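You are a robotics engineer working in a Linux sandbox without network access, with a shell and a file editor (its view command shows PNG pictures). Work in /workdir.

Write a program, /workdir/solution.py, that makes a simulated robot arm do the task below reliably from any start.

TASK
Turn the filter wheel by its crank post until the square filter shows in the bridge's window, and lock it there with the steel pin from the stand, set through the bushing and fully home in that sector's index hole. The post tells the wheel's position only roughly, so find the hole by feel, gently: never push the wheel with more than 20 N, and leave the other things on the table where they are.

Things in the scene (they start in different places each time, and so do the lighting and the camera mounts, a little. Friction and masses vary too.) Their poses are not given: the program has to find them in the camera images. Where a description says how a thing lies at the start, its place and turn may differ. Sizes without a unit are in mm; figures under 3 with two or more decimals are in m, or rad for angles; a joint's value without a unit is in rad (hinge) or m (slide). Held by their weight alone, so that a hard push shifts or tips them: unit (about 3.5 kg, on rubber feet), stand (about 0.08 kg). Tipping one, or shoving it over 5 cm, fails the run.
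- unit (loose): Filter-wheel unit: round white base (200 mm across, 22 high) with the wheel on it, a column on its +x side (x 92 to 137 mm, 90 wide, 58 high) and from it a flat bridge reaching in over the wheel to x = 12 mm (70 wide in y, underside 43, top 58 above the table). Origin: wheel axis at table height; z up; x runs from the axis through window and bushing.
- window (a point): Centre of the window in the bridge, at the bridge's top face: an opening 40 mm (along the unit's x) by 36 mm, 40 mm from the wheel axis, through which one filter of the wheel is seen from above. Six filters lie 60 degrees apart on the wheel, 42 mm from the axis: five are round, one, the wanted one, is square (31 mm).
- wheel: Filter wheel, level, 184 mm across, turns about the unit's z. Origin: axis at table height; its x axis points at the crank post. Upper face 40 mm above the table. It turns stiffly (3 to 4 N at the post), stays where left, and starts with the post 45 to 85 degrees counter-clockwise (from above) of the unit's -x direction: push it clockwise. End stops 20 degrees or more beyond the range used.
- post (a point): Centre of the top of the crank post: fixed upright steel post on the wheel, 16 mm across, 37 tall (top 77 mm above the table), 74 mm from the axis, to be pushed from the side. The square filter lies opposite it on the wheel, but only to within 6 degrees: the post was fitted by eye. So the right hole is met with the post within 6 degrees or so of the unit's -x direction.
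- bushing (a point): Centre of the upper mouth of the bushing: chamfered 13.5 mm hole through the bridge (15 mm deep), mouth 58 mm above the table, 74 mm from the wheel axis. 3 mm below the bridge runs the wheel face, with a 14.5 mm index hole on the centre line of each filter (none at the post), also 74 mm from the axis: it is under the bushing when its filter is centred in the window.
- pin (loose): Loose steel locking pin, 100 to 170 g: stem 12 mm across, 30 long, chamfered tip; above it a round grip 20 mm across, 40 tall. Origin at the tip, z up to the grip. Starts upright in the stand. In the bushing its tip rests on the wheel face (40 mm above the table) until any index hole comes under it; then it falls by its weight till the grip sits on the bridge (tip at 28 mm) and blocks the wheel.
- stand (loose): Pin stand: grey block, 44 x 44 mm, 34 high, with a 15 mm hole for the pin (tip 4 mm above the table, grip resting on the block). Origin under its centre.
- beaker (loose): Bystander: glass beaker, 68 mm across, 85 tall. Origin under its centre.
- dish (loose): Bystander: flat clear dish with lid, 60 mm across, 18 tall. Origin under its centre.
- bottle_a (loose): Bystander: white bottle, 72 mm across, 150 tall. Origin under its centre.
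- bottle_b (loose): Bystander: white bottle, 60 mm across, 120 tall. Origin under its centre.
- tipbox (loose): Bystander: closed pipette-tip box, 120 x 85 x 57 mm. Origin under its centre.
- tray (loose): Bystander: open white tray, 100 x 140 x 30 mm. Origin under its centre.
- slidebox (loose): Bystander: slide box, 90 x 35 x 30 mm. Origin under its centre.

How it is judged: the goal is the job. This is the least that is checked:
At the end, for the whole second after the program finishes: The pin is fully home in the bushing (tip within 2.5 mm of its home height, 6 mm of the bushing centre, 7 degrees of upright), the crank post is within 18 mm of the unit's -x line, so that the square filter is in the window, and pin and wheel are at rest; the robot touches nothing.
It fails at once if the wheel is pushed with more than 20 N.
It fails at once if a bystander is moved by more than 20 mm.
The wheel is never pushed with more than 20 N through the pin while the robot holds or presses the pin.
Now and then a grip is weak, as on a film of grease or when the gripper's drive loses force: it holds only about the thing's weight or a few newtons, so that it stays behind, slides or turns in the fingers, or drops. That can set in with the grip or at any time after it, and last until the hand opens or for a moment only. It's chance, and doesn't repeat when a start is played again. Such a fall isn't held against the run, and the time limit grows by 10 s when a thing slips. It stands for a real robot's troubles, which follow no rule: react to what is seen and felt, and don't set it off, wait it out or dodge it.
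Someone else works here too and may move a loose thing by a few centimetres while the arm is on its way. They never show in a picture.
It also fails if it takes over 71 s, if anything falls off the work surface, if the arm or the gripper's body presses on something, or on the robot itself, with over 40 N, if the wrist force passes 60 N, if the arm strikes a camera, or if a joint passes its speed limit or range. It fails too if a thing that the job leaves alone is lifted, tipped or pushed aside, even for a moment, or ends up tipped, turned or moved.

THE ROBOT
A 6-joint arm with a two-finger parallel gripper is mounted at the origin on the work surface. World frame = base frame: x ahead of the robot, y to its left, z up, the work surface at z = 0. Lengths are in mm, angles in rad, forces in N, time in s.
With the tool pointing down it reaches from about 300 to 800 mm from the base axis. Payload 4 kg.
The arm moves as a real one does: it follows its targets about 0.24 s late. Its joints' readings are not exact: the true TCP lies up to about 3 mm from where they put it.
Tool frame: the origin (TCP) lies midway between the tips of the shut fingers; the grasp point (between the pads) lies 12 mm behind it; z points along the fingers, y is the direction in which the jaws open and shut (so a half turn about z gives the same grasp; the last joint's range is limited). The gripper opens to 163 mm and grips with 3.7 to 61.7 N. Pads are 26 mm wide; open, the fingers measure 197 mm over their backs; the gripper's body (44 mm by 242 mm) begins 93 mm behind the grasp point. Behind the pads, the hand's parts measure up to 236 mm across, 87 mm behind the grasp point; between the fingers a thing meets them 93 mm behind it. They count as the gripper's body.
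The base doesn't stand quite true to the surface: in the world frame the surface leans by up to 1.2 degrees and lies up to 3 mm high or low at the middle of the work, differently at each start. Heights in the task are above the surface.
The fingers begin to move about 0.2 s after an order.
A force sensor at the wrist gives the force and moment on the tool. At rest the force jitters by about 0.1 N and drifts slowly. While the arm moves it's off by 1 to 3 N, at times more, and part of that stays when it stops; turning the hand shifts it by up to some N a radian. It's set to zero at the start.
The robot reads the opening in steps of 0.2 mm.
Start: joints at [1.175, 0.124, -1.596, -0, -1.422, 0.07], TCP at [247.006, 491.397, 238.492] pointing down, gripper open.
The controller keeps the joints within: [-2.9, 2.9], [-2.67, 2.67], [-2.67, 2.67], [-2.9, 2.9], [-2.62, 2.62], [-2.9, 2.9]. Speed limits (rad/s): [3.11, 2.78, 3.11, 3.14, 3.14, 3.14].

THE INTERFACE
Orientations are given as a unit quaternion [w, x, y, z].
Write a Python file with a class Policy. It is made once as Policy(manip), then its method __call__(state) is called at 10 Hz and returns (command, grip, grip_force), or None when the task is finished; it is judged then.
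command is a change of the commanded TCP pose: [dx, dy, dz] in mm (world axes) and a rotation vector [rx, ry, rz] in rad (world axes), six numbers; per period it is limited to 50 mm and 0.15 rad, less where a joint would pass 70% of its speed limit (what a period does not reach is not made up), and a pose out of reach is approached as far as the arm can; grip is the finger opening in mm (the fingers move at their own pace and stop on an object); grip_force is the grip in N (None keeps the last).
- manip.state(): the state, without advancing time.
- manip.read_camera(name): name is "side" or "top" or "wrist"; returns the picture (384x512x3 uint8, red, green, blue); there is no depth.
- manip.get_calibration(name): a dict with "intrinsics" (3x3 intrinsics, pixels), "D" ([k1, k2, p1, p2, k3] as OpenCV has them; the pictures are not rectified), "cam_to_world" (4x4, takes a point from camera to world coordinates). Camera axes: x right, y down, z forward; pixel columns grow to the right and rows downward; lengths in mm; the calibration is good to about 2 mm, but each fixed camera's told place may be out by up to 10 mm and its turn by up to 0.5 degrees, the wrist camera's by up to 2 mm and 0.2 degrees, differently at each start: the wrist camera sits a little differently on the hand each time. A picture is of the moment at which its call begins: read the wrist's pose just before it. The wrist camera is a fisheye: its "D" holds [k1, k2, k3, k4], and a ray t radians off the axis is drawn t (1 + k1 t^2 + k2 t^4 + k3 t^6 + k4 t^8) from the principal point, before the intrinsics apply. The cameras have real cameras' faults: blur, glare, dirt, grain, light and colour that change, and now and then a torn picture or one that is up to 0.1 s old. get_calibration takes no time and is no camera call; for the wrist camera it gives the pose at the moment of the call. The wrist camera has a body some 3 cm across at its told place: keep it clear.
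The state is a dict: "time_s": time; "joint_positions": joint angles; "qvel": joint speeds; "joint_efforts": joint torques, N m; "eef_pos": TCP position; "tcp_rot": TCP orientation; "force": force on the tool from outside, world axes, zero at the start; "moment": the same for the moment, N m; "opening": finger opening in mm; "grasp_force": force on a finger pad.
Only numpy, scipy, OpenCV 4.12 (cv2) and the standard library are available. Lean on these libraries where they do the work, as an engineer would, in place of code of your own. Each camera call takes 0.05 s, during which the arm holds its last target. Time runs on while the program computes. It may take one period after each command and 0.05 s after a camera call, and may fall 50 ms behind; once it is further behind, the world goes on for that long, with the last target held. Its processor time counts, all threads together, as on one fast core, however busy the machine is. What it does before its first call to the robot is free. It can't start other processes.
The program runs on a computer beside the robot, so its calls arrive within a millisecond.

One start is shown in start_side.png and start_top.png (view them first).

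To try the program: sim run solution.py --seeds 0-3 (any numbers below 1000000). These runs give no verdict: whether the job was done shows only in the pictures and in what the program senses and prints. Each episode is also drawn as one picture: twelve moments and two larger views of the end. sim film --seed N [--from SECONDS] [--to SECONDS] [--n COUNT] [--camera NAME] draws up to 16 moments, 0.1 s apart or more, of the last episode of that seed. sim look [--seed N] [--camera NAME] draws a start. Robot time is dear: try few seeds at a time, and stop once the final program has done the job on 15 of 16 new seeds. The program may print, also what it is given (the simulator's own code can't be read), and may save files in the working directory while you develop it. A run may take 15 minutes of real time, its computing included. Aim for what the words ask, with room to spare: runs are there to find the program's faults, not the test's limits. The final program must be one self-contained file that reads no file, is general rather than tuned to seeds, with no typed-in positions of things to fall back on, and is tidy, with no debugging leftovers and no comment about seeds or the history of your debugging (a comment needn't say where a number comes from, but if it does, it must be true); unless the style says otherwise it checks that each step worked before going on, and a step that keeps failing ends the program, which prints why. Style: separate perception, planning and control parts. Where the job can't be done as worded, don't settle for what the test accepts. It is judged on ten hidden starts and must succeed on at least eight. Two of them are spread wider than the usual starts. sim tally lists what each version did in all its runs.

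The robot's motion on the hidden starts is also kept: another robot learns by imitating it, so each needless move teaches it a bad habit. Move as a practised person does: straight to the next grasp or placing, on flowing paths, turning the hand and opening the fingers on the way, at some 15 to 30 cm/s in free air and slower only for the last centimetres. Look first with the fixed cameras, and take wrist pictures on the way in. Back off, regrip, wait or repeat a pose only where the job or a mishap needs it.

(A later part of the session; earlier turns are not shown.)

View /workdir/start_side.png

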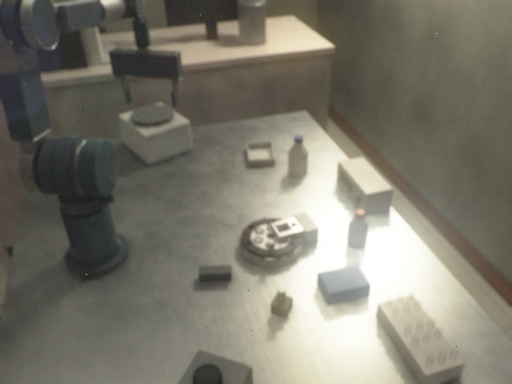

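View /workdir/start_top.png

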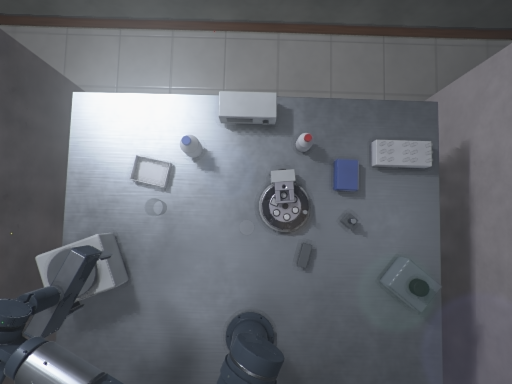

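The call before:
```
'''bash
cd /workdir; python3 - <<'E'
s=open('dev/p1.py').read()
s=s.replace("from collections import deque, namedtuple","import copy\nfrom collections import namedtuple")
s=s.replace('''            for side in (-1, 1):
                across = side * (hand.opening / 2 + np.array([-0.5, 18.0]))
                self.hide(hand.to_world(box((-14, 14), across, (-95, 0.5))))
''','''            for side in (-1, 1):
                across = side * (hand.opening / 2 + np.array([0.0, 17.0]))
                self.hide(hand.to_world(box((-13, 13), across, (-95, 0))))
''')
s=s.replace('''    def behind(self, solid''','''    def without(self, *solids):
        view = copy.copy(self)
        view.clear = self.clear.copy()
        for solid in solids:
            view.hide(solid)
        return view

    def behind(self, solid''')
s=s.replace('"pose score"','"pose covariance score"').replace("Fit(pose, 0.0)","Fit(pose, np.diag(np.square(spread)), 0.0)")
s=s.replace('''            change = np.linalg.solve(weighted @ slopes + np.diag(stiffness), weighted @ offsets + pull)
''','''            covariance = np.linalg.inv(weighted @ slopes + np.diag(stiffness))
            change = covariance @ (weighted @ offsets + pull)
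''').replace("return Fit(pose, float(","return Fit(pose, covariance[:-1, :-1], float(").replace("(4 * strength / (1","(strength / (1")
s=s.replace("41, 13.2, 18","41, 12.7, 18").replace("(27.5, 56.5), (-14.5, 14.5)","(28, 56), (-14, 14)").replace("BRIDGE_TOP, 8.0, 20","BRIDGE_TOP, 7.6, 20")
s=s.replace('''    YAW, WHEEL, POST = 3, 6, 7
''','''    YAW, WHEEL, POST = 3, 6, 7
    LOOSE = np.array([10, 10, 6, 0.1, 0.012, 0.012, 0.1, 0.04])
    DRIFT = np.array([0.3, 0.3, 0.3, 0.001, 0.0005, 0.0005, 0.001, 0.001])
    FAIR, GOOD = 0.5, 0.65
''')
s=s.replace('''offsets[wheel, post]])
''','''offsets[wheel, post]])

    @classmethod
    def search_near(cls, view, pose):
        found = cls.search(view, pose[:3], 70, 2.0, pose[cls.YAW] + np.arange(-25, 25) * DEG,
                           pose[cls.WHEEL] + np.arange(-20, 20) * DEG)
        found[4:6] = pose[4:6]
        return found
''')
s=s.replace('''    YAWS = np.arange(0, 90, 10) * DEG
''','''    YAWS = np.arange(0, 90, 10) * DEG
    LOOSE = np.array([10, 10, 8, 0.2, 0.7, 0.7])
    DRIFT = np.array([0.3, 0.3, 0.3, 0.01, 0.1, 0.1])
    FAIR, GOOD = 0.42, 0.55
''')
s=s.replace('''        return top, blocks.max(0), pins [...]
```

```text
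seed 0: ran (26.28 s, 0.23 s of it while the program computed)
  peaks (forces smoothed over 0.04 s; joint_speed as a share of its limit): {'wrist_N': 10.34, 'joint_speed': 0.3}
  printed:
    wheel [ 2.28402484 -2.7252414 ] -5.402268704394856
    tip [-0.06220184  0.         41.85938691] 19.339
    stopped -8.03464195606526
    log 0
seed 0 drawn, picture: /workdir/pics/film_3_0.png
1 run
 0.00 straddle_post/travel [ 248.8  486.4  236.8] [ 246.8  490.9  237.7] [ 0.0  0.0  0.0] 163.3 0 [502.7  51.0   0.0 -14.5  74.8   4.2]
 0.48 straddle_post/travel [ 252.7  477.4  234.9] [ 246.8  490.9  237.7] [ 0.0 -0.1 -0.2] 163.3 0 [502.7  51.0   0.0 -14.5  74.8   4.2]
 0.58 straddle_post/travel [ 258.7  463.9  232.2] [ 246.9  490.5  237.7] [-0.7  0.7 -0.3] 163.3 0 [502.7  51.0   0.0 -14.5  74.8   4.2]
 0.68 straddle_post/travel [ 266.6  445.9  228.6] [ 248.7  486.4  236.8] [-1.0  0.8  0.2] 151.2 0 [502.7  51.0   0.0 -14.5  74.8   4.2]
 0.78 straddle_post/travel [ 276.5  423.4  224.0] [ 252.7  477.7  235.1] [-1.1  0.6  0.2] 132.3 0 [502.7  51.0   0.0 -14.5  74.8   4.2]
 0.88 straddle_post/travel [ 287.2  399.1  219.1] [ 258.6  464.9  232.9] [-0.9  0.1 -0.3] 112.8 0 [502.7  51.0   0.0 -14.5  74.8   4.2]
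 0.98 straddle_post/travel [ 297.9  374.8  214.2] [ 266.3  448.1  229.9] [-0.9 -0.0 -0.7] 93.2 0 [502.7  51.0   0.0 -14.5  74.8   4.2]
 1.08 straddle_post/travel [ 308.6  350.5  209.3] [ 275.5  427.8  226.1] [-0.4  1.3  0.4] 73.4 0 [502.7  51.0   0.0 -14.5  74.8   4.2]
 1.18 straddle_post/travel [ 319.3  326.2  204.4] [ 285.5  405.3  221.7] [ 0.2 -0.2  0.1] 53.6 0 [502.7  51.0   0.0 -14.5  74.8   4.2]
 1.28 straddle_post/travel [ 330.0  301.9  199.4] [ 296.0  381.8  217.1] [-1.1  0.3  0.3] 41.7 0 [502.7  51.0   0.0 -14.5  74.8   4.2]
 1.38 straddle_post/travel [ 340.7  277.6  194.5] [ 306.6  357.9  212.3] [ 0.3  1.4  0.2] 40.3 0 [502.7  51.0   0.0 -14.5  74.8   4.2]
 1.48 straddle_post/travel [ 351.4  253.4  189.6] [ 317.2  333.8  207.4] [ 0.1  0.6  0.5] 40.1 0 [502.7  51.0   0.0 -14.5  74.8   4.2]
 1.58 straddle_post/travel [ 362.1  229.1  184.7] [ 327.9  309.6  202.5] [-0.4  0.9  0.4] 40.1 0 [502.7  51.0   0.0 -14.5  74.8   4.2]
 1.68 straddle_post/travel [ 372.8  204.8  179.7] [ 338.6  285.4  197.5] [-0.6  0.1 -0.3] 40.1 0 [502.7  51.0   0.0 -14.5  74.8   4.2]
 1.78 straddle_post/travel [ 383.4  180.5  174.5] [ 349.3  261.2  192.5] [-1.9  0.7 -0.6] 40.1 0 [502.7  51.0   0.0 -14.5  74.8   4.2]
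 1.88 straddle_post/travel [ 394.1  156.3  169.2] [ 359.9  237.0  187.6] [ 0.2 -0.1 -0.3] 40.1 0 [502.7  51.0   0.0 -14.5  74.8   4.2]
 1.98 straddle_post/travel [ 404.8  132.1  163.7] [ 370.6  212.8  182.5] [-0.4 -0.3  0.1] 40.1 0 [502.7  51.0   0.0 -14.5  74.8   4.2]
 2.08 straddle_post/travel [ 420.7   95.9  155.1] [ 381.3  188.7  177.4] [-0.6  0.1 -0.1] 40.1 0 [494.7  42.1   0.4 -13.5  74.1  -1.9]
 2.23 straddle_post/travel [ 424.1   55.3  145.6] [ 396.4  154.5  171.3] [-0.7  0.7  0.4] 40.1 0 [494.0  43.4   0.7 -13.5  74.2  -1.9]
 2.38 straddle_post/travel [ 437.9   20.9  134.9] [ 411.3  121.2  164.0] [-0.8 -0.1 -0.5] 40.1 0 [493.6  44.1   0.8 -13.6  74.2  -1.9]
 2.53 straddle_post/travel [447.5  -2.9 125.5] [ 421.0   83.6  154.6] [-2.6 -0.2  0.2] 40.1 0 [493.0  45.6   0.8 -13.8  74.4  -1.9]
 2.68 straddle_post/travel [452.5 -15.1 117.3] [ 429.9   47.0  144.5] [-0.2 -0.0 -0.4] 40.1 0 [493.1  45.8   0.7 -13.9  74.5  -1.9]
 2.83 straddle_post/travel [453.8 -18.1 106.6] [ 438.0   16.9  132.7] [ 0.0  0.3 -0.1] 40.1 0 [493.2  46.0   0.4 -14.0  74.7  -1.9]
 2.98 straddle_post/approach [454.1 -17.6  91.6] [445.6  -3.2 123.6] [-0.2 -1.0  0.2] 40.1 0 [493.3  46.4   0.4 -14.0  74.7  -2.0]
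 3.13 straddle_post/approach [453.9 -17.1  77.2] [451.0 -12.8 114.5] [-0.4 -0.2 -0.0] 40.1 0 [493.2  46.9   0.6 -14.0  74.7  -2.0]
 3.28 straddle_post/approach [453.5 -16.6  66.0] [455.8 -15.6 104.1] [ 0.2 -0.2  0.3] 40.1 0 [493.2  47.1   0.7 -13.9  74.7  -2.4]
 3.43 straddle_post/approach [453.1 -16.3  58.1] [455.3 -16.1  89.1] [-0.4  0.2  0.5] 40.1 0 [493.3  47.1   0.6 -14.0  74.7  -2.8]
 3.58 straddle_post/approach [452.9 -16.2  56.3] [453.8 -16.1  75.3] [-0.4 -0.0 -0.3] 40.1 0 [493.4  47.1   0.6 -14.0  74.7  -3.0]
 3.73 turn_wheel [450.6 -14.7  56.3] [453.6 -16.1  65.5] [-0.2  0.1 -0.3] 40.1 0 [493.4  47.1   0.6 -14.0  74.7  -3.0]
 3.83 turn_wheel [447.2 -12.1  56.3] [453.2 -16.1  61.3] [ 0.1 -0.1  0.0] 40.1 0 [493.4  47.1   0.6 -14.0  74.7  -3.0]
 3.93 turn_wheel [442.7  -8.4  56.3] [452.5 -16.2  59.0] [-0.2  0.4 -0.3] 40.1 0 [493.4  47.1   0.6 -14.0  74.7  -3.0]
 4.03 turn_wheel [438.4  -4.1  56.3] [450.0 -15.6  56.9] [-0.3  0.2  0.3] 40.1 0 [493.4  47.1   0.6 -14.0  74.7  -3.0]
 4.13 turn_wheel [ 434.4    0.5   56.3] [447.8 -13.6  56.3] [ 2.4 -5.6  2.2] 40.1 2 [493.4  47.1   0.6 -14.0  74.7  -3.0]
 4.23 turn_wheel [ 430.8    5.4   56.3] [443.9 -10.5  56.4] [ 1.9 -5.4  1.8] 40.1 2 [493.4  47.1   0.6 -14.0  74.7  -3.0]
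 4.33 turn_wheel [ 427.7   10.6   56.3] [439.9  -6.6  56.3] [ 1.5 -5.0  1.6] 40.1 2 [493.4  47.1   0.6 -14.0  74.7  -3.0]
 4.43 turn_wheel [ 424.9   16.0   56.3] [436.0  -2.2  56.3] [ 1.1 -5.1  1.6] 40.1 2 [493.4  47.1   0.6 -14.0  74.7  -3.0]
 4.53 turn_wheel [ 422.7   21.7   56.3] [ 432.3    2.6   56.3] [ 1.8 -4.8  1.5] 40.1 2 [493.4  47.1   0.6 -14.0  74.7  -3.0]
 4.63 turn_wheel [ 420.8   27.5   56.3] [ 429.1    7.7   56.2] [ 1.8 -5.4  1.9] 40.1 2 [493.4  47.1   0.6 -14.0  74.7  -3.0]
 4.73 turn_wheel [ 419.5   33.4   56.3] [ 426.3   13.1   56.2] [ 1.9 -5.9  2.6] 40.1 2 [493.4  47.1   0.6 -14.0  74.7  -3.0]
 4.83 turn_wheel [ 418.6   39.4   56.3] [ 423.9   18.7   56.2] [ 1.3 -5.8  1.9] 40.1 2 [493.4  47.1   0.6 -14.0  74.7  -3.0]
 4.93 turn_wheel [ 418.3   45.5   56.3] [ 421.9   24.4   56.1] [ 1.7 -5.0  2.7] 40.1 2 [493.4  47.1   0.6 -14.0  74.7  -3.0]
 5.03 turn_wheel [ 418.4   51.6   56.3] [ 420.4   30.3   56.1] [ 1.1 -6.1  2.0] 40.1 2 [493.4  47.1   0.6 -14.0  74.7  -3.0]
 5.13 turn_wheel [ 418.9   56.9   56.3] [ 419.4   36.3   56.1] [-0.4 -6.2  1.5] 40.1 2 [493.4  47.1   0.6 -14.0  74.7  -3.0]
 5.23 turn_wheel [ 419.6   61.5   56.3] [ 418.8   42.4   56.1] [ 1.6 -6.5  2.9] 40.1 2 [493.4  47.1   0.6 -14.0  74.7  -3.0]
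 5.33 turn_wheel [ 420.5   65.1   56.3] [ 418.3   48.2   56.1] [ 5.2 -4.8  0.8] 40.1 2 [493.4  47.1   0.6 -14.0  74.7  -3.0]
 5.43 turn_wheel [ 421.2   67.9   56.4] [ 417.7   53.4   55.8] [ 4.7 -5.0  1.2] 40.1 2 [493.4  47.1   0.6 -14.0  74.7  -3.0]
 5.53 turn_wheel [ 421.8   69.9   56.4] [ 417.8   58.0   55.6] [ 4.6 -5.5  2.6] 40.1 2 [493.4  47.1   0.6 -14.0  74.7  -3.0]
 5.63 turn_wheel [ 422.0   70.5   56.4] [ 418.5   61.9   55.6] [ 2.3 -5.3  3.1] 40.1 2 [493.4  47.1   0.6 -14.0  74.7  -3.0]
 5.73 turn_wheel/hold [ 422.0   70.5   56.4] [ 419.1   64.9   55.6] [ 4.0 -6.0  3.5] 40.1 2 [493.4  47.1   0.6 -14.0  74.7  -3.0]
 5.83 turn_wheel/hold [ 422.0   70.5   56.4] [ 419.6   67.0   55.5] [ 3.6 -6.0  2.4] 40.1 1 [493.4  47.1   0.6 -14.0  74.7  -3.0]
 5.93 turn_wheel/hold [ 422.0   70.5   56.4] [ 420.0   68.6   55.6] [ 0.3 -5.5  0.7] 40.1 2 [493.4  47.1   0.6 -14.0  74.7  -3.0]
 6.03 turn_wheel/hold [ 422.0   70.5   56.4] [ 420.3   69.8   55.7] [-0.6 -5.6 -1.3] 40.1 2 [492.6  47.3   0.6 -13.9   2.8  -2.9]
 6.18 turn_wheel/hold [ 422.0   70.5   56.4] [ 421.3   70.6   56.3] [ 0.1 -5.6 -1.9] 40.1 2 [492.5  47.4   0.6 -13.9   2.3  -2.7]
 6.33 turn_wheel [ 420.9   66.7   56.4] [ 422.0   70.9   56.9] [ 0.3 -5.6 -2.2] 40.1 2 [492.5  47.4   0.6 -13.9   2.3  -2.7]
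 6.43 pick_pin/travel [ 420.9   66.7   65.3] [ 422.1   71.0   57.0] [-0.2 -5.3 -2.0] 40.1 2 [ 419.8  411.5    0.6]
 6.53 pick_pin/travel [ 420.9   66.7   79.2] [ 422.0   70.9   57.0] [ 1.0 -4.2 -0.5] 40.1 1 [ 419.8  411.5    0.6]
 6.63 pick_pin/travel [ 420.9   67.1   95.9] [ 420.9   70.2   58.7] [ 2.4 -2.4 -0.6] 40.1 0 [ 419.8  411.5    0.6]
 6.73 pick_pin/travel [ 420.8   73.4  108.5] [ 419.7   68.9   65.7] [ 2.2 -3.0 -0.5] 40.1 0 [ 419.8  411.5    0.6]
 6.83 pick_pin/travel [ 420.8   88.1  119.5] [ 420.7   68.5   78.6] [ 2.9 -3.2  0.2] 40.1 0 [ 419.8  411.5    0.6]
 6.93 pick_pin/travel [ 420.7  109.8  127.8] [ 422.3   69.2   93.3] [ 2.6 -3.1  0.9] 40.1 0 [ 419.8  411.5    0.6]
 7.03 pick_pin/travel [ 420.7  136.2  133.5] [ 422.9   75.2  106.2] [ 3.2 -4.2  0.6] 40.1 0 [ 419.8  411.5    0.6]
 7.13 pick_pin/travel [ 420.6  163.0  136.9] [ 422.8   88.5  116.7] [ 2.0 -2.9  1.1] 40.1 0 [ 419.8  411.5    0.6]
 7.23 pick_pin/travel [ 420.5  189.9  138.8] [ 423.1  107.5  126.1] [ 2.5 -1.9 -0.1] 40.1 0 [ 419.8  411.5    0.6]
 7.33 pick_pin/travel [ 420.4  230.4  139.9] [ 423.8  130.7  133.7] [ 3.1 -3.3  0.3] 40.1 0 [417.9 412.8  -0.2]
 7.48 pick_pin/travel [ 419.1  271.5  139.7] [ 423.7  166.7  139.6] [ 2.6 -2.2  0.1] 40.1 0 [417.7 413.2  -1.3]
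 7.63 pick_pin/travel [ 418.6  312.2  138.3] [ 423.3  203.2  142.3] [ 2.2 -3.0 -0.2] 44.0 0 [417.5 412.9  -2.7]
 7.78 pick_pin/travel [ 418.2  352.4  134.7] [ 422.8  242.8  143.5] [ 3.1 -2.1 -0.2] 47.8 0 [417.5 412.9  -2.7]
 7.93 pick_pin/travel [ 417.8  386.5  128.2] [ 422.0  283.4  143.1] [ 2.4 -1.1  1.0] 48.0 0 [417.5 412.9  -2.7]
 8.08 pick_pin/travel [ 417.7  406.5  119.2] [ 421.6  323.7  141.1] [ 2.8 -2.1  0.5] 48.0 0 [417.6 412.0  -3.2]
 8.23 pick_pin/travel [ 417.7  412.0  106.5] [ 420.6  360.8  136.4] [ 2.6 -2.2  1.0] 48.0 0 [417.6 412.0  -3.2]
 8.38 pick_pin/travel [ 417.7  412.0   97.8] [ 419.2  388.4  128.7] [ 2.1 -2.7  0.8] 48.0 0 [417.9 410.7  -3.1]
 8.53 pick_pin/approach [ 418.0  408.1   85.8] [ 418.7  404.0  117.3] [ 2.6 -2.0 -0.3] 48.0 0 [417.9 408.2  -3.1]
 8.68 pick_pin/approach [ 418.2  406.5   73.8] [ 418.1  409.2  105.9] [ 2.4 -3.3 -0.6] 48.0 0 [418.1 406.6  -2.5]
 8.83 pick_pin/approach [ 418.5  406.2   61.8] [ 419.9  411.5   97.5] [ 2.6 -2.7 -0.1] 48.0 0 [418.3 406.2  -1.6]
 8.98 pick_pin/approach [ 418.7  406.0   51.9] [ 418.2  409.6   84.3] [ 2.3 -3.5  0.6] 48.0 0 [418.6 406.1  -1.1]
 9.13 pick_pin/approach [ 418.8  405.9   45.6] [ 417.5  408.4   71.3] [ 2.8 -3.2  0.4] 48.0 0 [418.7 406.0  -0.8]
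 9.28 pick_pin/approach [ 419.0  405.9   45.7] [ 418.3  407.3   60.1] [ 2.8 -3.1 -0.1] 48.0 0 [418.9 406.0  -0.3]
 9.43 pick_pin/hold [ 419.0  405.9   45.7] [ 418.7  406.6   51.7] [ 2.7 -2.8  0.2] 48.0 0 [ 419.1  405.9    0.1]
 9.58 pick_pin/hold [ 419.0  405.9   45.7] [ 419.0  406.3   48.0] [ 2.7 -3.1 -0.1] 48.0 0 [ 419.2  405.9    0.7]
 9.73 pick_pin/hold [ 419.0  405.9   45.7] [ 419.4  406.6   47.4] [ 2.6 -3.0 -0.0] 48.0 0 [ 419.2  405.9    0.7]
 9.88 pick_pin/hold [ 419.0  405.9   45.7] [ 419.4  406.5   47.1] [ 2.6 -3.2 -0.0] 48.0 0 [ 419.2  405.9    0.7]
10.03 pick_pin/hold [ 419.0  405.9   45.7] [ 419.3  406.4   46.7] [ 2.7 -3.0 -0.1] 43.8 0 [ 419.2  405.9    0.7]
10.18 pick_pin/hold [ 419.0  405.9   45.7] [ 419.3  406.4   46.6] [ 2.8 -3.1  0.3] 19.3 35 [ 419.2  405.9    0.7]
10.33 pick_pin/hold [ 419.0  405.9   45.7] [ 419.3  406.4   46.6] [ 2.6 -3.2  0.5] 19.3 35 [ 419.2  405.9    0.7]
10.48 insert_pin/travel [ 419.0  405.9   56.9] [ 419.3  406.4   46.6] [ 2.6 -3.3  0.6] 19.3 35 [492.5  47.4   0.6 -13.9   2.3  -2.7]
10.63 insert_pin/travel [ 419.0  405.9   79.4] [ 419.3  406.4   46.6] [ 2.5 -3.3  0.8] 19.3 35 [492.5  47.4   0.6 -13.9   2.3  -2.7]
10.78 insert_pin/travel [ 420.1  403.0  104.4] [ 417.7  404.6   48.4] [ 2.2 -3.3 -2.0] 19.3 35 [492.5  47.4   0.6 -13.9   2.3  -2.7]
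10.93 insert_pin/travel [ 427.1  384.8  123.7] [ 417.3  404.1   63.9] [ 2.8 -3.7 -2.4] 19.3 35 [492.5  47.4   0.6 -13.9   2.3  -2.7]
11.08 insert_pin/travel [ 440.1  351.2  137.4] [ 420.2  404.9   89.4] [ 2.5 -2.8 -1.9] 19.3 35 [492.5  47.4   0.6 -13.9   2.3  -2.7]
11.23 insert_pin/travel [ 454.4  314.0  144.6] [ 424.8  395.2  111.3] [ 1.5 -1.5 -1.5] 19.3 35 [492.5  47.4   0.6 -13.9   2.3  -2.7]
11.38 insert_pin/travel [ 468.9  276.4  148.3] [ 435.8  372.8  129.9] [ 2.3 -2.9 -1.0] 19.3 35 [492.5  47.4   0.6 -13.9   2.3  -2.7]
11.53 insert_pin/travel [ 483.5  238.6  149.8] [ 448.1  339.4  141.0] [ 2.2 -3.4 -1.7] 19.3 35 [492.5  47.4   0.6 -13.9   2.3  -2.7]
11.68 insert_pin/travel [ 498.0  200.9  149.9] [ 462.1  303.3  147.9] [ 2.5 -4.0  0.0] 19.3 35 [492.5  47.4   0.6 -13.9   2.3  -2.7]
11.83 insert_pin/travel [ 512.6  163.1  149.4] [ 476.4  266.0  151.3] [ 1.8 -3.5 -1.4] 19.3 35 [492.4  47.4   0.9 -14.0   2.2  -2.7]
11.98 insert_pin/travel [ 527.0  125.2  148.0] [ 490.8  228.2  152.7] [ 3.1 -3.1 -1.1] 19.3 35 [492.3  47.4   1.1 -14.0   2.2  -2.7]
12.13 insert_pin/travel [ 541.4   87.5  145.3] [ 505.2  190.4  152.8] [ 3.0 -3.1 -2.0] 19.3 35 [492.4  47.4   1.2 -14.1   2.1  -2.7]
12.28 insert_pin/travel [ 553.3   56.4  140.9] [ 517.9  151.9  152.1] [ 2.6 -2.4 -1.7] 19.3 35 [492.4  47.4   1.4 -14.1   2.1  -2.7]
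12.43 insert_pin/travel [ 560.7   37.4  135.4] [ 530.6  113.8  149.8] [ 2.1 -2.6 -0.8] 19.3 35 [492.4  47.4   1.4 -14.1   2.0  -2.7]
12.58 insert_pin/travel [ 563.7   29.6  128.8] [ 543.5   79.4  146.6] [ 2.8 -2.9 -1.5] 19.3 35 [492.7  47.5   1.7 -14.1   2.0  -2.7]
12.73 insert_pin/travel [ 564.1   29.2  122.0] [ 553.2   53.1  141.7] [ 2.4 -4.1 -0.9] 19.3 35 [492.9  47.4   2.1 -14.1   2.0  -2.7]
12.88 insert_pin/approach [ 564.5   29.1  116.0] [ 559.8   38.1  135.1] [ 2.4 -3.3 -1.2] 19.3 35 [493.1  47.3   2.4 -14.1   2.0  -2.7]
13.03 insert_pin/approach [ 564.5   29.3  110.0] [ 562.8   32.3  127.9] [ 2.7 -3.4 -1.2] 19.3 35 [493.1  47.5   2.6 -14.0   2.0  -2.7]
13.18 insert_pin/approach [ 564.6   29.6  107.0] [ 565.5   30.9  122.9] [ 2.5 -2.7 -1.2] 19.3 35 [493.1  47.8   2.7 -14.0   1.9  -2.7]
13.33 insert_pin [ 564.6   29.6  106.0] [ 566.1   30.4  116.9] [ 2.7 -3.0 -1.3] 19.3 35 [493.1  47.8   2.7 -14.0   1.9  -2.7]
13.43 insert_pin [ 564.6   29.6  105.1] [ 565.1   30.2  112.5] [ 2.2 -2.7 -1.1] 19.3 35 [493.1  47.8   2.7 -14.0   1.9  -2.7]
13.53 insert_pin [ 564.6   29.6  104.1] [ 564.8   30.1  109.6] [ 2.5 -2.5 -1.8] 19.3 35 [493.1  47.8   2.7 -14.0   1.9  -2.7]
13.63 insert_pin [ 564.6   29.6  103.1] [ 564.9   30.1  107.9] [ 2.5 -2.9 -1.5] 19.3 35 [493.1  47.8   2.7 -14.0   1.9  -2.7]
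13.73 insert_pin [ 564.6   29.6  102.1] [ 565.0   30.1  106.7] [ 2.7 -2.9 -1.2] 19.3 35 [493.1  47.8   2.7 -14.0   1.9  -2.7]
13.83 insert_pin [ 564.6   29.6  101.1] [ 565.0   30.1  105.6] [ 2.4 -3.1 -1.3] 19.3 35 [493.1  47.8   2.7 -14.0   1.9  -2.7]
13.93 insert_pin [ 564.6   29.6  100.1] [ 564.9   30.1  104.4] [ 2.4 -2.9 -1.1] 19.3 35 [493.1  47.8   2.7 -14.0   1.9  -2.7]
14.03 insert_pin [ 564.6   29.6   99.2] [ 564.8   30.1  103.3] [ 2.4 -2.7 -1.2] 19.3 35 [493.1  47.8   2.7 -14.0   1.9  -2.7]
14.13 insert_pin [ 564.6   29.6   98.2] [ 564.8   30.0  102.3] [ 2.6 -2.8 -1.3] 19.3 35 [493.1  47.8   2.7 -14.0   1.9  -2.7]
14.23 insert_pin [ 564.6   29.6   97.2] [ 564.8   30.0  101.3] [ 2.5 -2.9 -1.2] 19.3 35 [493.1  47.8   2.7 -14.0   1.9  -2.7]
14.33 insert_pin [ 564.6   29.6   96.2] [ 564.8   30.0  100.3] [ 2.6 -2.9 -1.2] 19.3 35 [493.1  47.8   2.7 -14.0   1.9  -2.7]
14.43 insert_pin [ 564.6   29.6   95.2] [ 564.8   30.0   99.3] [ 2.6 -3.1 -1.7] 19.3 35 [493.1  47.8   2.7 -14.0   1.9  -2.7]
14.53 insert_pin [ 564.6   29.6   94.3] [ 564.8   30.0   98.3] [ 2.9 -2.9 -1.1] 19.3 35 [493.1  47.8   2.7 -14.0   1.9  -2.7]
14.63 insert_pin [ 564.6   29.6   93.3] [ 564.8   30.0   97.3] [ 2.6 -3.3 -1.4] 19.3 35 [493.1  47.8   2.7 -14.0   1.9  -2.7]
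14.73 insert_pin [ 564.6   29.6   92.3] [ 564.8   30.0   96.4] [ 2.6 -3.0 -1.3] 19.3 35 [493.1  47.8   2.7 -14.0   1.9  -2.7]
14.83 insert_pin [ 564.6   29.6   91.3] [ 564.8   30.0   95.4] [ 2.3 -3.0 -1.5] 19.3 35 [493.1  47.8   2.7 -14.0   1.9  -2.7]
14.93 insert_pin [ 564.6   29.6   90.5] [ 564.7   30.0   94.4] [ 1.9 -3.0 -0.7] 19.3 35 [493.1  47.8   2.7 -14.0   1.9  -2.7]
15.03 insert_pin [ 564.5   29.6   89.9] [ 564.5   30.0   93.5] [ 0.7 -2.8  0.2] 19.3 35 [493.1  47.8   2.7 -14.0   1.9  -2.7]
15.13 insert_pin/hold [ 564.5   29.6   89.9] [ 564.3   30.0   92.3] [ 0.1 -2.4 -0.8] 19.3 35 [493.1  47.8   2.7 -14.0   1.9  -2.7]
15.28 insert_pin/hold [ 564.5   29.6   89.9] [ 564.3   30.0   91.1] [ 0.1 -2.6 -0.8] 19.3 35 [493.1  47.8   2.7 -14.0   1.9  -2.7]
15.43 insert_pin/hold [ 564.5   29.6   89.9] [ 564.4   30.1   90.8] [-0.5 -2.8 -0.6] 19.3 35 [493.1  47.8   2.7 -14.0   1.9  -2.7]
15.58 insert_pin/hold [ 564.5   29.6   89.9] [ 564.5   30.1   90.7] [-0.8 -3.0 -0.6] 19.3 35 [493.1  47.8   2.7 -14.0   1.9  -2.7]
15.73 insert_pin/hold [ 564.5   29.6   89.9] [ 565.2   30.2   90.8] [ 3.3 -2.8  0.5] 23.5 0 [493.1  47.8   2.7 -14.0   1.9  -2.7]
15.88 insert_pin/hold [ 564.5   29.6   89.9] [ 565.5   30.2   90.7] [ 2.7 -3.0 -0.0] 38.9 0 [493.1  47.8   2.7 -14.0   1.9  -2.7]
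16.03 straddle_post/travel [ 564.5   29.6  101.1] [ 565.5   30.2   90.7] [ 2.6 -3.0  0.1] 39.8 0 [493.1  47.8   2.7 -14.0   1.9  -2.7]
16.18 straddle_post/travel [ 564.5   29.6  123.6] [ 565.5   30.2   90.7] [ 2.5 -3.0  0.1] 40.1 0 [493.1  47.8   2.7 -14.0   1.9  -2.7]
16.33 straddle_post/travel [ 542.8   35.2  132.9] [ 562.6   29.9   92.4] [ 2.6 -3.1 -0.8] 40.1 0 [493.1  47.8   2.7 -14.0   1.9  -2.7]
16.48 straddle_post/travel [ 508.4   44.1  134.9] [ 563.2   29.9  108.9] [ 3.6 -2.9 -0.4] 40.1 0 [492.9  48.0   2.8 -13.9   1.9  -2.7]
16.63 straddle_post/travel [ 469.2   54.3  134.3] [ 557.3   31.3  127.9] [ 3.8 -3.1  0.6] 40.1 0 [492.9  48.0   2.8 -13.9   1.9  -2.7]
16.78 straddle_post/travel [ 440.0   61.9  130.1] [ 532.4   37.9  135.7] [ 2.6 -2.8  0.5] 40.1 0 [492.9  47.9   2.7 -13.9   1.9  -2.7]
16.93 straddle_post/travel [ 423.7   66.0  121.8] [ 497.9   47.1  138.2] [ 3.5 -3.6 -0.1] 40.1 0 [492.9  47.8   2.2 -13.8   1.8  -2.7]
17.08 straddle_post/travel [ 420.1   66.9  107.8] [ 464.2   55.6  137.4] [ 2.2 -3.4  1.4] 40.1 0 [492.9  47.8   1.9 -13.8   1.8  -2.7]
17.23 straddle_post/approach [ 420.1   67.0   92.8] [ 440.7   61.8  131.9] [ 2.3 -3.0  0.3] 40.1 0 [493.0  47.7   1.6 -13.9   1.7  -2.7]
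17.38 straddle_post/approach [ 420.2   67.1   78.3] [ 428.8   65.0  121.1] [ 2.2 -2.9 -0.2] 40.1 0 [493.0  47.7   1.4 -13.9   1.7  -2.8]
17.53 straddle_post/approach [ 420.1   67.2   66.9] [ 424.0   66.6  106.0] [ 2.7 -1.9 -1.2] 40.1 0 [492.9  47.6   1.4 -13.9   1.6  -2.8]
17.68 straddle_post/approach [ 420.0   67.3   58.8] [ 421.7   67.2   89.7] [ 1.7 -2.0 -0.0] 40.1 0 [492.7  47.6   1.3 -13.9   1.6  -2.9]
17.83 straddle_post/approach [ 419.9   67.4   56.8] [ 420.6   67.4   76.0] [ 2.6 -2.2 -0.0] 40.1 0 [492.6  47.6   1.3 -13.9   1.5  -2.9]
17.98 feel_for_hole [ 420.3   68.9   56.8] [ 420.3   67.7   66.1] [ 1.9 -2.1 -0.1] 40.1 0 [492.6  47.6   1.3 -13.9   1.5  -2.9]
18.13 feel_for_hole [ 420.6   69.8   56.8] [ 420.0   67.8   60.6] [ 2.2 -2.6 -0.1] 40.1 0 [492.6  47.6   1.3 -13.9   1.5  -2.9]
18.28 feel_for_hole [ 420.8   70.4   56.8] [ 420.4   68.7   58.8] [ 2.9 -2.7 -0.1] 40.1 0 [492.6  47.6   1.3 -13.9   1.5  -2.9]
18.43 feel_for_hole [ 420.9   70.8   56.8] [ 420.4   69.6   57.9] [ 2.3 -2.7  0.2] 40.1 0 [492.6  47.6   1.3 -13.9   1.5  -2.9]
18.58 feel_for_hole [ 421.1   71.2   56.8] [ 420.1   70.3   57.2] [ 2.6 -2.6  0.3] 40.1 0 [492.6  47.6   1.3 -13.9   1.5  -2.9]
18.73 feel_for_hole [ 421.2   71.7   56.8] [ 419.8   70.7   56.8] [ 2.6 -2.5  0.3] 40.1 0 [492.6  47.6   1.3 -13.9   1.5  -2.9]
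18.88 feel_for_hole [ 421.4   72.1   56.8] [ 419.7   71.1   56.5] [ 2.7 -2.6  0.1] 40.1 0 [492.6  47.6   1.3 -13.9   1.5  -2.9]
19.03 feel_for_hole [ 421.5   72.5   56.8] [ 420.0   71.5   56.6] [-0.7 -5.7 -1.1] 40.1 2 [492.6  47.6   1.3 -13.9   1.5  -2.9]
19.18 feel_for_hole [ 421.7   73.0   56.8] [ 420.6   72.0   57.0] [-0.1 -5.7 -1.8] 40.1 2 [492.6  47.6   1.3 -13.9   1.5  -2.9]
19.33 feel_for_hole [ 421.8   73.4   56.8] [ 421.3   72.7   57.4] [ 0.1 -5.6 -2.7] 40.1 2 [492.6  47.6   1.3 -13.9   1.5  -2.9]
19.48 feel_for_hole [ 422.0   73.8   56.8] [ 421.5   73.2   57.5] [ 0.0 -5.5 -2.9] 40.1 2 [492.6  47.6   1.3 -13.9   1.5  -2.9]
19.63 feel_for_hole [ 422.1   74.2   56.8] [ 421.7   73.6   57.5] [-0.1 -5.3 -2.6] 40.1 2 [492.6  47.6   1.3 -13.9   1.5  -2.9]
19.78 feel_for_hole [ 422.3   74.7   56.8] [ 421.9   73.9   57.5] [-0.2 -5.6 -2.4] 40.1 2 [492.6  47.6   1.3 -13.9   1.5  -2.9]
19.93 feel_for_hole [ 422.5   75.1   56.8] [ 422.1   74.4   57.6] [-0.5 -5.7 -2.8] 40.1 2 [492.6  47.6   1.3 -13.9   1.5  -2.9]
20.08 feel_for_hole [ 422.6   75.5   56.8] [ 422.3   74.8   57.6] [-0.4 -5.7 -2.8] 40.1 2 [492.6  47.6   1.3 -13.9   1.5  -2.9]
20.23 feel_for_hole [ 422.8   75.9   56.8] [ 422.5   75.1   57.6] [-0.8 -7.0 -2.7] 40.1 2 [492.6  47.6   1.3 -13.9   1.5  -2.9]
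20.38 feel_for_hole [ 423.0   76.3   56.8] [ 422.6   75.3   57.6] [-1.1 -8.2 -1.7] 40.1 3 [492.6  47.6   1.3 -13.9   1.5  -2.9]
20.53 feel_for_hole [ 423.2   76.8   56.8] [ 422.8   75.6   57.6] [-1.6 -9.5 -1.0] 40.1 4 [492.6  47.6   1.3 -13.9   1.5  -2.9]
20.68 feel_for_hole [ 423.4   77.2   56.9] [ 422.9   75.8   57.6] [ -2.3 -11.1  -0.2] 40.1 4 [492.6  47.6   1.3 -13.9   1.5  -2.9]
20.83 feel_for_hole [ 423.5   77.6   56.9] [ 423.1   76.0   57.6] [ -2.1 -11.2  -0.0] 40.1 4 [492.6  47.6   1.3 -13.9   1.5  -2.9]
20.98 feel_for_hole [ 423.7   78.0   56.9] [ 423.4   76.5   57.6] [ -0.5 -10.8  -2.2] 40.1 4 [492.6  47.6   1.3 -13.9   1.5  -2.9]
21.13 feel_for_hole [ 423.9   78.4   56.9] [ 423.6   76.9   57.6] [  0.4 -10.3  -3.0] 40.1 4 [492.6  47.6   1.3 -13.9   1.5  -2.9]
21.28 feel_for_hole [ 424.1   78.8   56.9] [ 423.8   77.4   57.6] [  0.8 -10.0  -3.3] 40.1 4 [492.6  47.6   1.3 -13.9   1.5  -2.9]
21.43 feel_for_hole [ 424.3   79.3   56.9] [ 424.0   77.8   57.6] [  1.0 -10.3  -3.6] 40.1 4 [492.6  47.6   1.3 -13.9   1.5  -2.9]
21.58 feel_for_hole [ 424.5   79.7   56.9] [ 424.2   78.2   57.7] [  1.0 -10.2  -3.9] 40.1 4 [492.6  47.6   1.3 -13.9   1.5  -2.9]
21.73 feel_for_hole [ 424.7   80.1   56.9] [ 424.4   78.6   57.7] [  1.3 -10.2  -3.9] 40.1 4 [492.6  47.6   1.3 -13.9   1.5  -2.9]
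21.88 feel_for_hole [ 424.9   80.5   56.9] [ 424.6   79.0   57.7] [  1.3 -10.4  -3.4] 40.1 4 [492.6  47.6   1.3 -13.9   1.5  -2.9]
22.03 feel_for_hole [ 425.1   80.9   56.9] [ 424.8   79.4   57.7] [  1.2 -10.3  -3.4] 40.1 4 [492.6  47.6   1.3 -13.9   1.5  -2.9]
22.18 feel_for_hole [ 425.3   81.3   56.9] [ 425.0   79.9   57.7] [  1.2 -10.4  -3.8] 40.1 4 [492.6  47.6   1.3 -13.9   1.5  -2.9]
22.33 feel_for_hole [ 425.5   81.7   56.9] [ 425.2   80.3   57.7] [  1.3 -10.3  -3.4] 40.1 4 [492.6  47.6   1.3 -13.9   1.5  -2.9]
22.48 feel_for_hole [ 425.7   82.1   56.9] [ 425.4   80.7   57.7] [  0.9 -10.7  -3.3] 40.1 4 [492.6  47.6   1.3 -13.9   1.5  -2.9]
22.63 feel_for_hole [ 425.9   82.5   56.9] [ 425.6   81.1   57.7] [  0.8 -10.7  -3.4] 40.1 4 [492.6  47.6   1.3 -13.9   1.5  -2.9]
22.78 feel_for_hole [ 426.1   82.9   56.9] [ 425.8   81.5   57.7] [  0.9 -10.7  -3.5] 40.1 4 [492.6  47.6   1.3 -13.9   1.5  -2.9]
22.93 feel_for_hole [ 426.4   83.3   56.9] [ 426.0   81.9   57.7] [  0.7 -10.3  -3.0] 40.1 4 [492.6  47.6   1.3 -13.9   1.5  -2.9]
23.08 feel_for_hole [ 424.6   79.8   56.9] [ 426.2   82.3   57.7] [  0.5 -10.7  -2.9] 40.1 4 [492.6  47.6   1.3 -13.9   1.5  -2.9]
23.18 feel_for_hole/hold [ 424.6   79.8   56.9] [ 426.3   82.5   57.7] [  0.0 -10.6  -2.5] 40.1 4 [492.6  47.6   1.3 -13.9   1.5  -2.9]
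23.33 feel_for_hole/hold [ 424.6   79.8   56.9] [ 426.2   82.5   57.7] [-5.6 -7.8  0.2] 40.1 4 [492.6  47.6   1.3 -13.9   1.5  -2.9]
23.48 approach [ 424.6   79.8   61.9] [ 426.2   82.5   57.8] [-4.6 -7.5 -3.0] 40.1 3 [492.6  47.6   1.3 -13.9   1.5  -2.9]
23.58 approach [ 424.6   79.8   71.9] [ 426.2   82.5   57.9] [-1.6 -8.2 -5.4] 40.1 3 [492.6  47.6   1.3 -13.9   1.5  -2.9]
23.68 approach [ 424.6   79.8   82.5] [ 426.4   82.5   58.9] [ 1.0 -8.7 -5.4] 40.1 3 [492.6  47.6   1.3 -13.9   1.5  -2.9]
23.78 approach [ 424.6   79.8   91.8] [ 425.2   82.2   62.5] [ 3.2 -2.6  0.0] 40.1 0 [492.6  47.6   1.3 -13.9   1.5  -2.9]
23.88 approach [ 424.6   79.8   99.7] [ 424.7   81.5   70.6] [ 2.7 -3.1 -0.3] 40.1 0 [492.6  47.6   1.3 -13.9   1.5  -2.9]
23.98 approach [ 424.6   79.8  106.2] [ 425.8   81.1   81.0] [ 2.9 -3.4  0.5] 40.1 0 [492.6  47.6   1.3 -13.9   1.5  -2.9]
24.08 approach [ 424.6   79.8  111.4] [ 426.2   80.7   90.5] [ 2.6 -2.8 -0.0] 40.1 0 [492.6  47.6   1.3 -13.9   1.5  -2.9]
24.18 approach [ 424.6   79.8  115.1] [ 425.9   80.3   98.1] [ 2.5 -3.0  0.3] 40.1 0 [492.6  47.6   1.3 -13.9   1.5  -2.9]
24.28 approach [ 424.6   79.8  116.9] [ 425.4   80.2  104.4] [ 3.1 -2.8  0.4] 40.1 0 [492.6  47.6   1.3 -13.9   1.5  -2.9]
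24.38 hold [ 424.6   79.8  116.9] [ 425.2   80.2  109.7] [ 2.3 -3.2  0.0] 40.1 0 [493.3  51.2   1.1 -14.5   1.0  -2.8]
24.53 hold [ 424.6   79.8  116.9] [ 425.1   80.3  114.9] [ 2.5 -3.3  0.4] 40.1 0 [493.4  51.8   1.0 -14.9   0.6  -2.6]
24.68 hold [ 424.6   79.8  116.9] [ 424.8   80.2  116.6] [ 2.4 -2.7  0.2] 40.1 0 [493.4  52.1   0.8 -15.3   0.3  -2.5]
24.83 hold [ 424.6   79.8  116.9] [ 424.6   80.2  117.1] [ 2.4 -2.8  0.1] 40.1 0 [493.5  52.3   0.7 -15.5  -0.0  -2.4]
24.98  [ 424.6   79.8  116.9] [ 424.7   80.2  117.4] [ 2.5 -3.0  0.1] 40.1 0 [493.5  52.3   0.7 -15.5  -0.0  -2.4]
```

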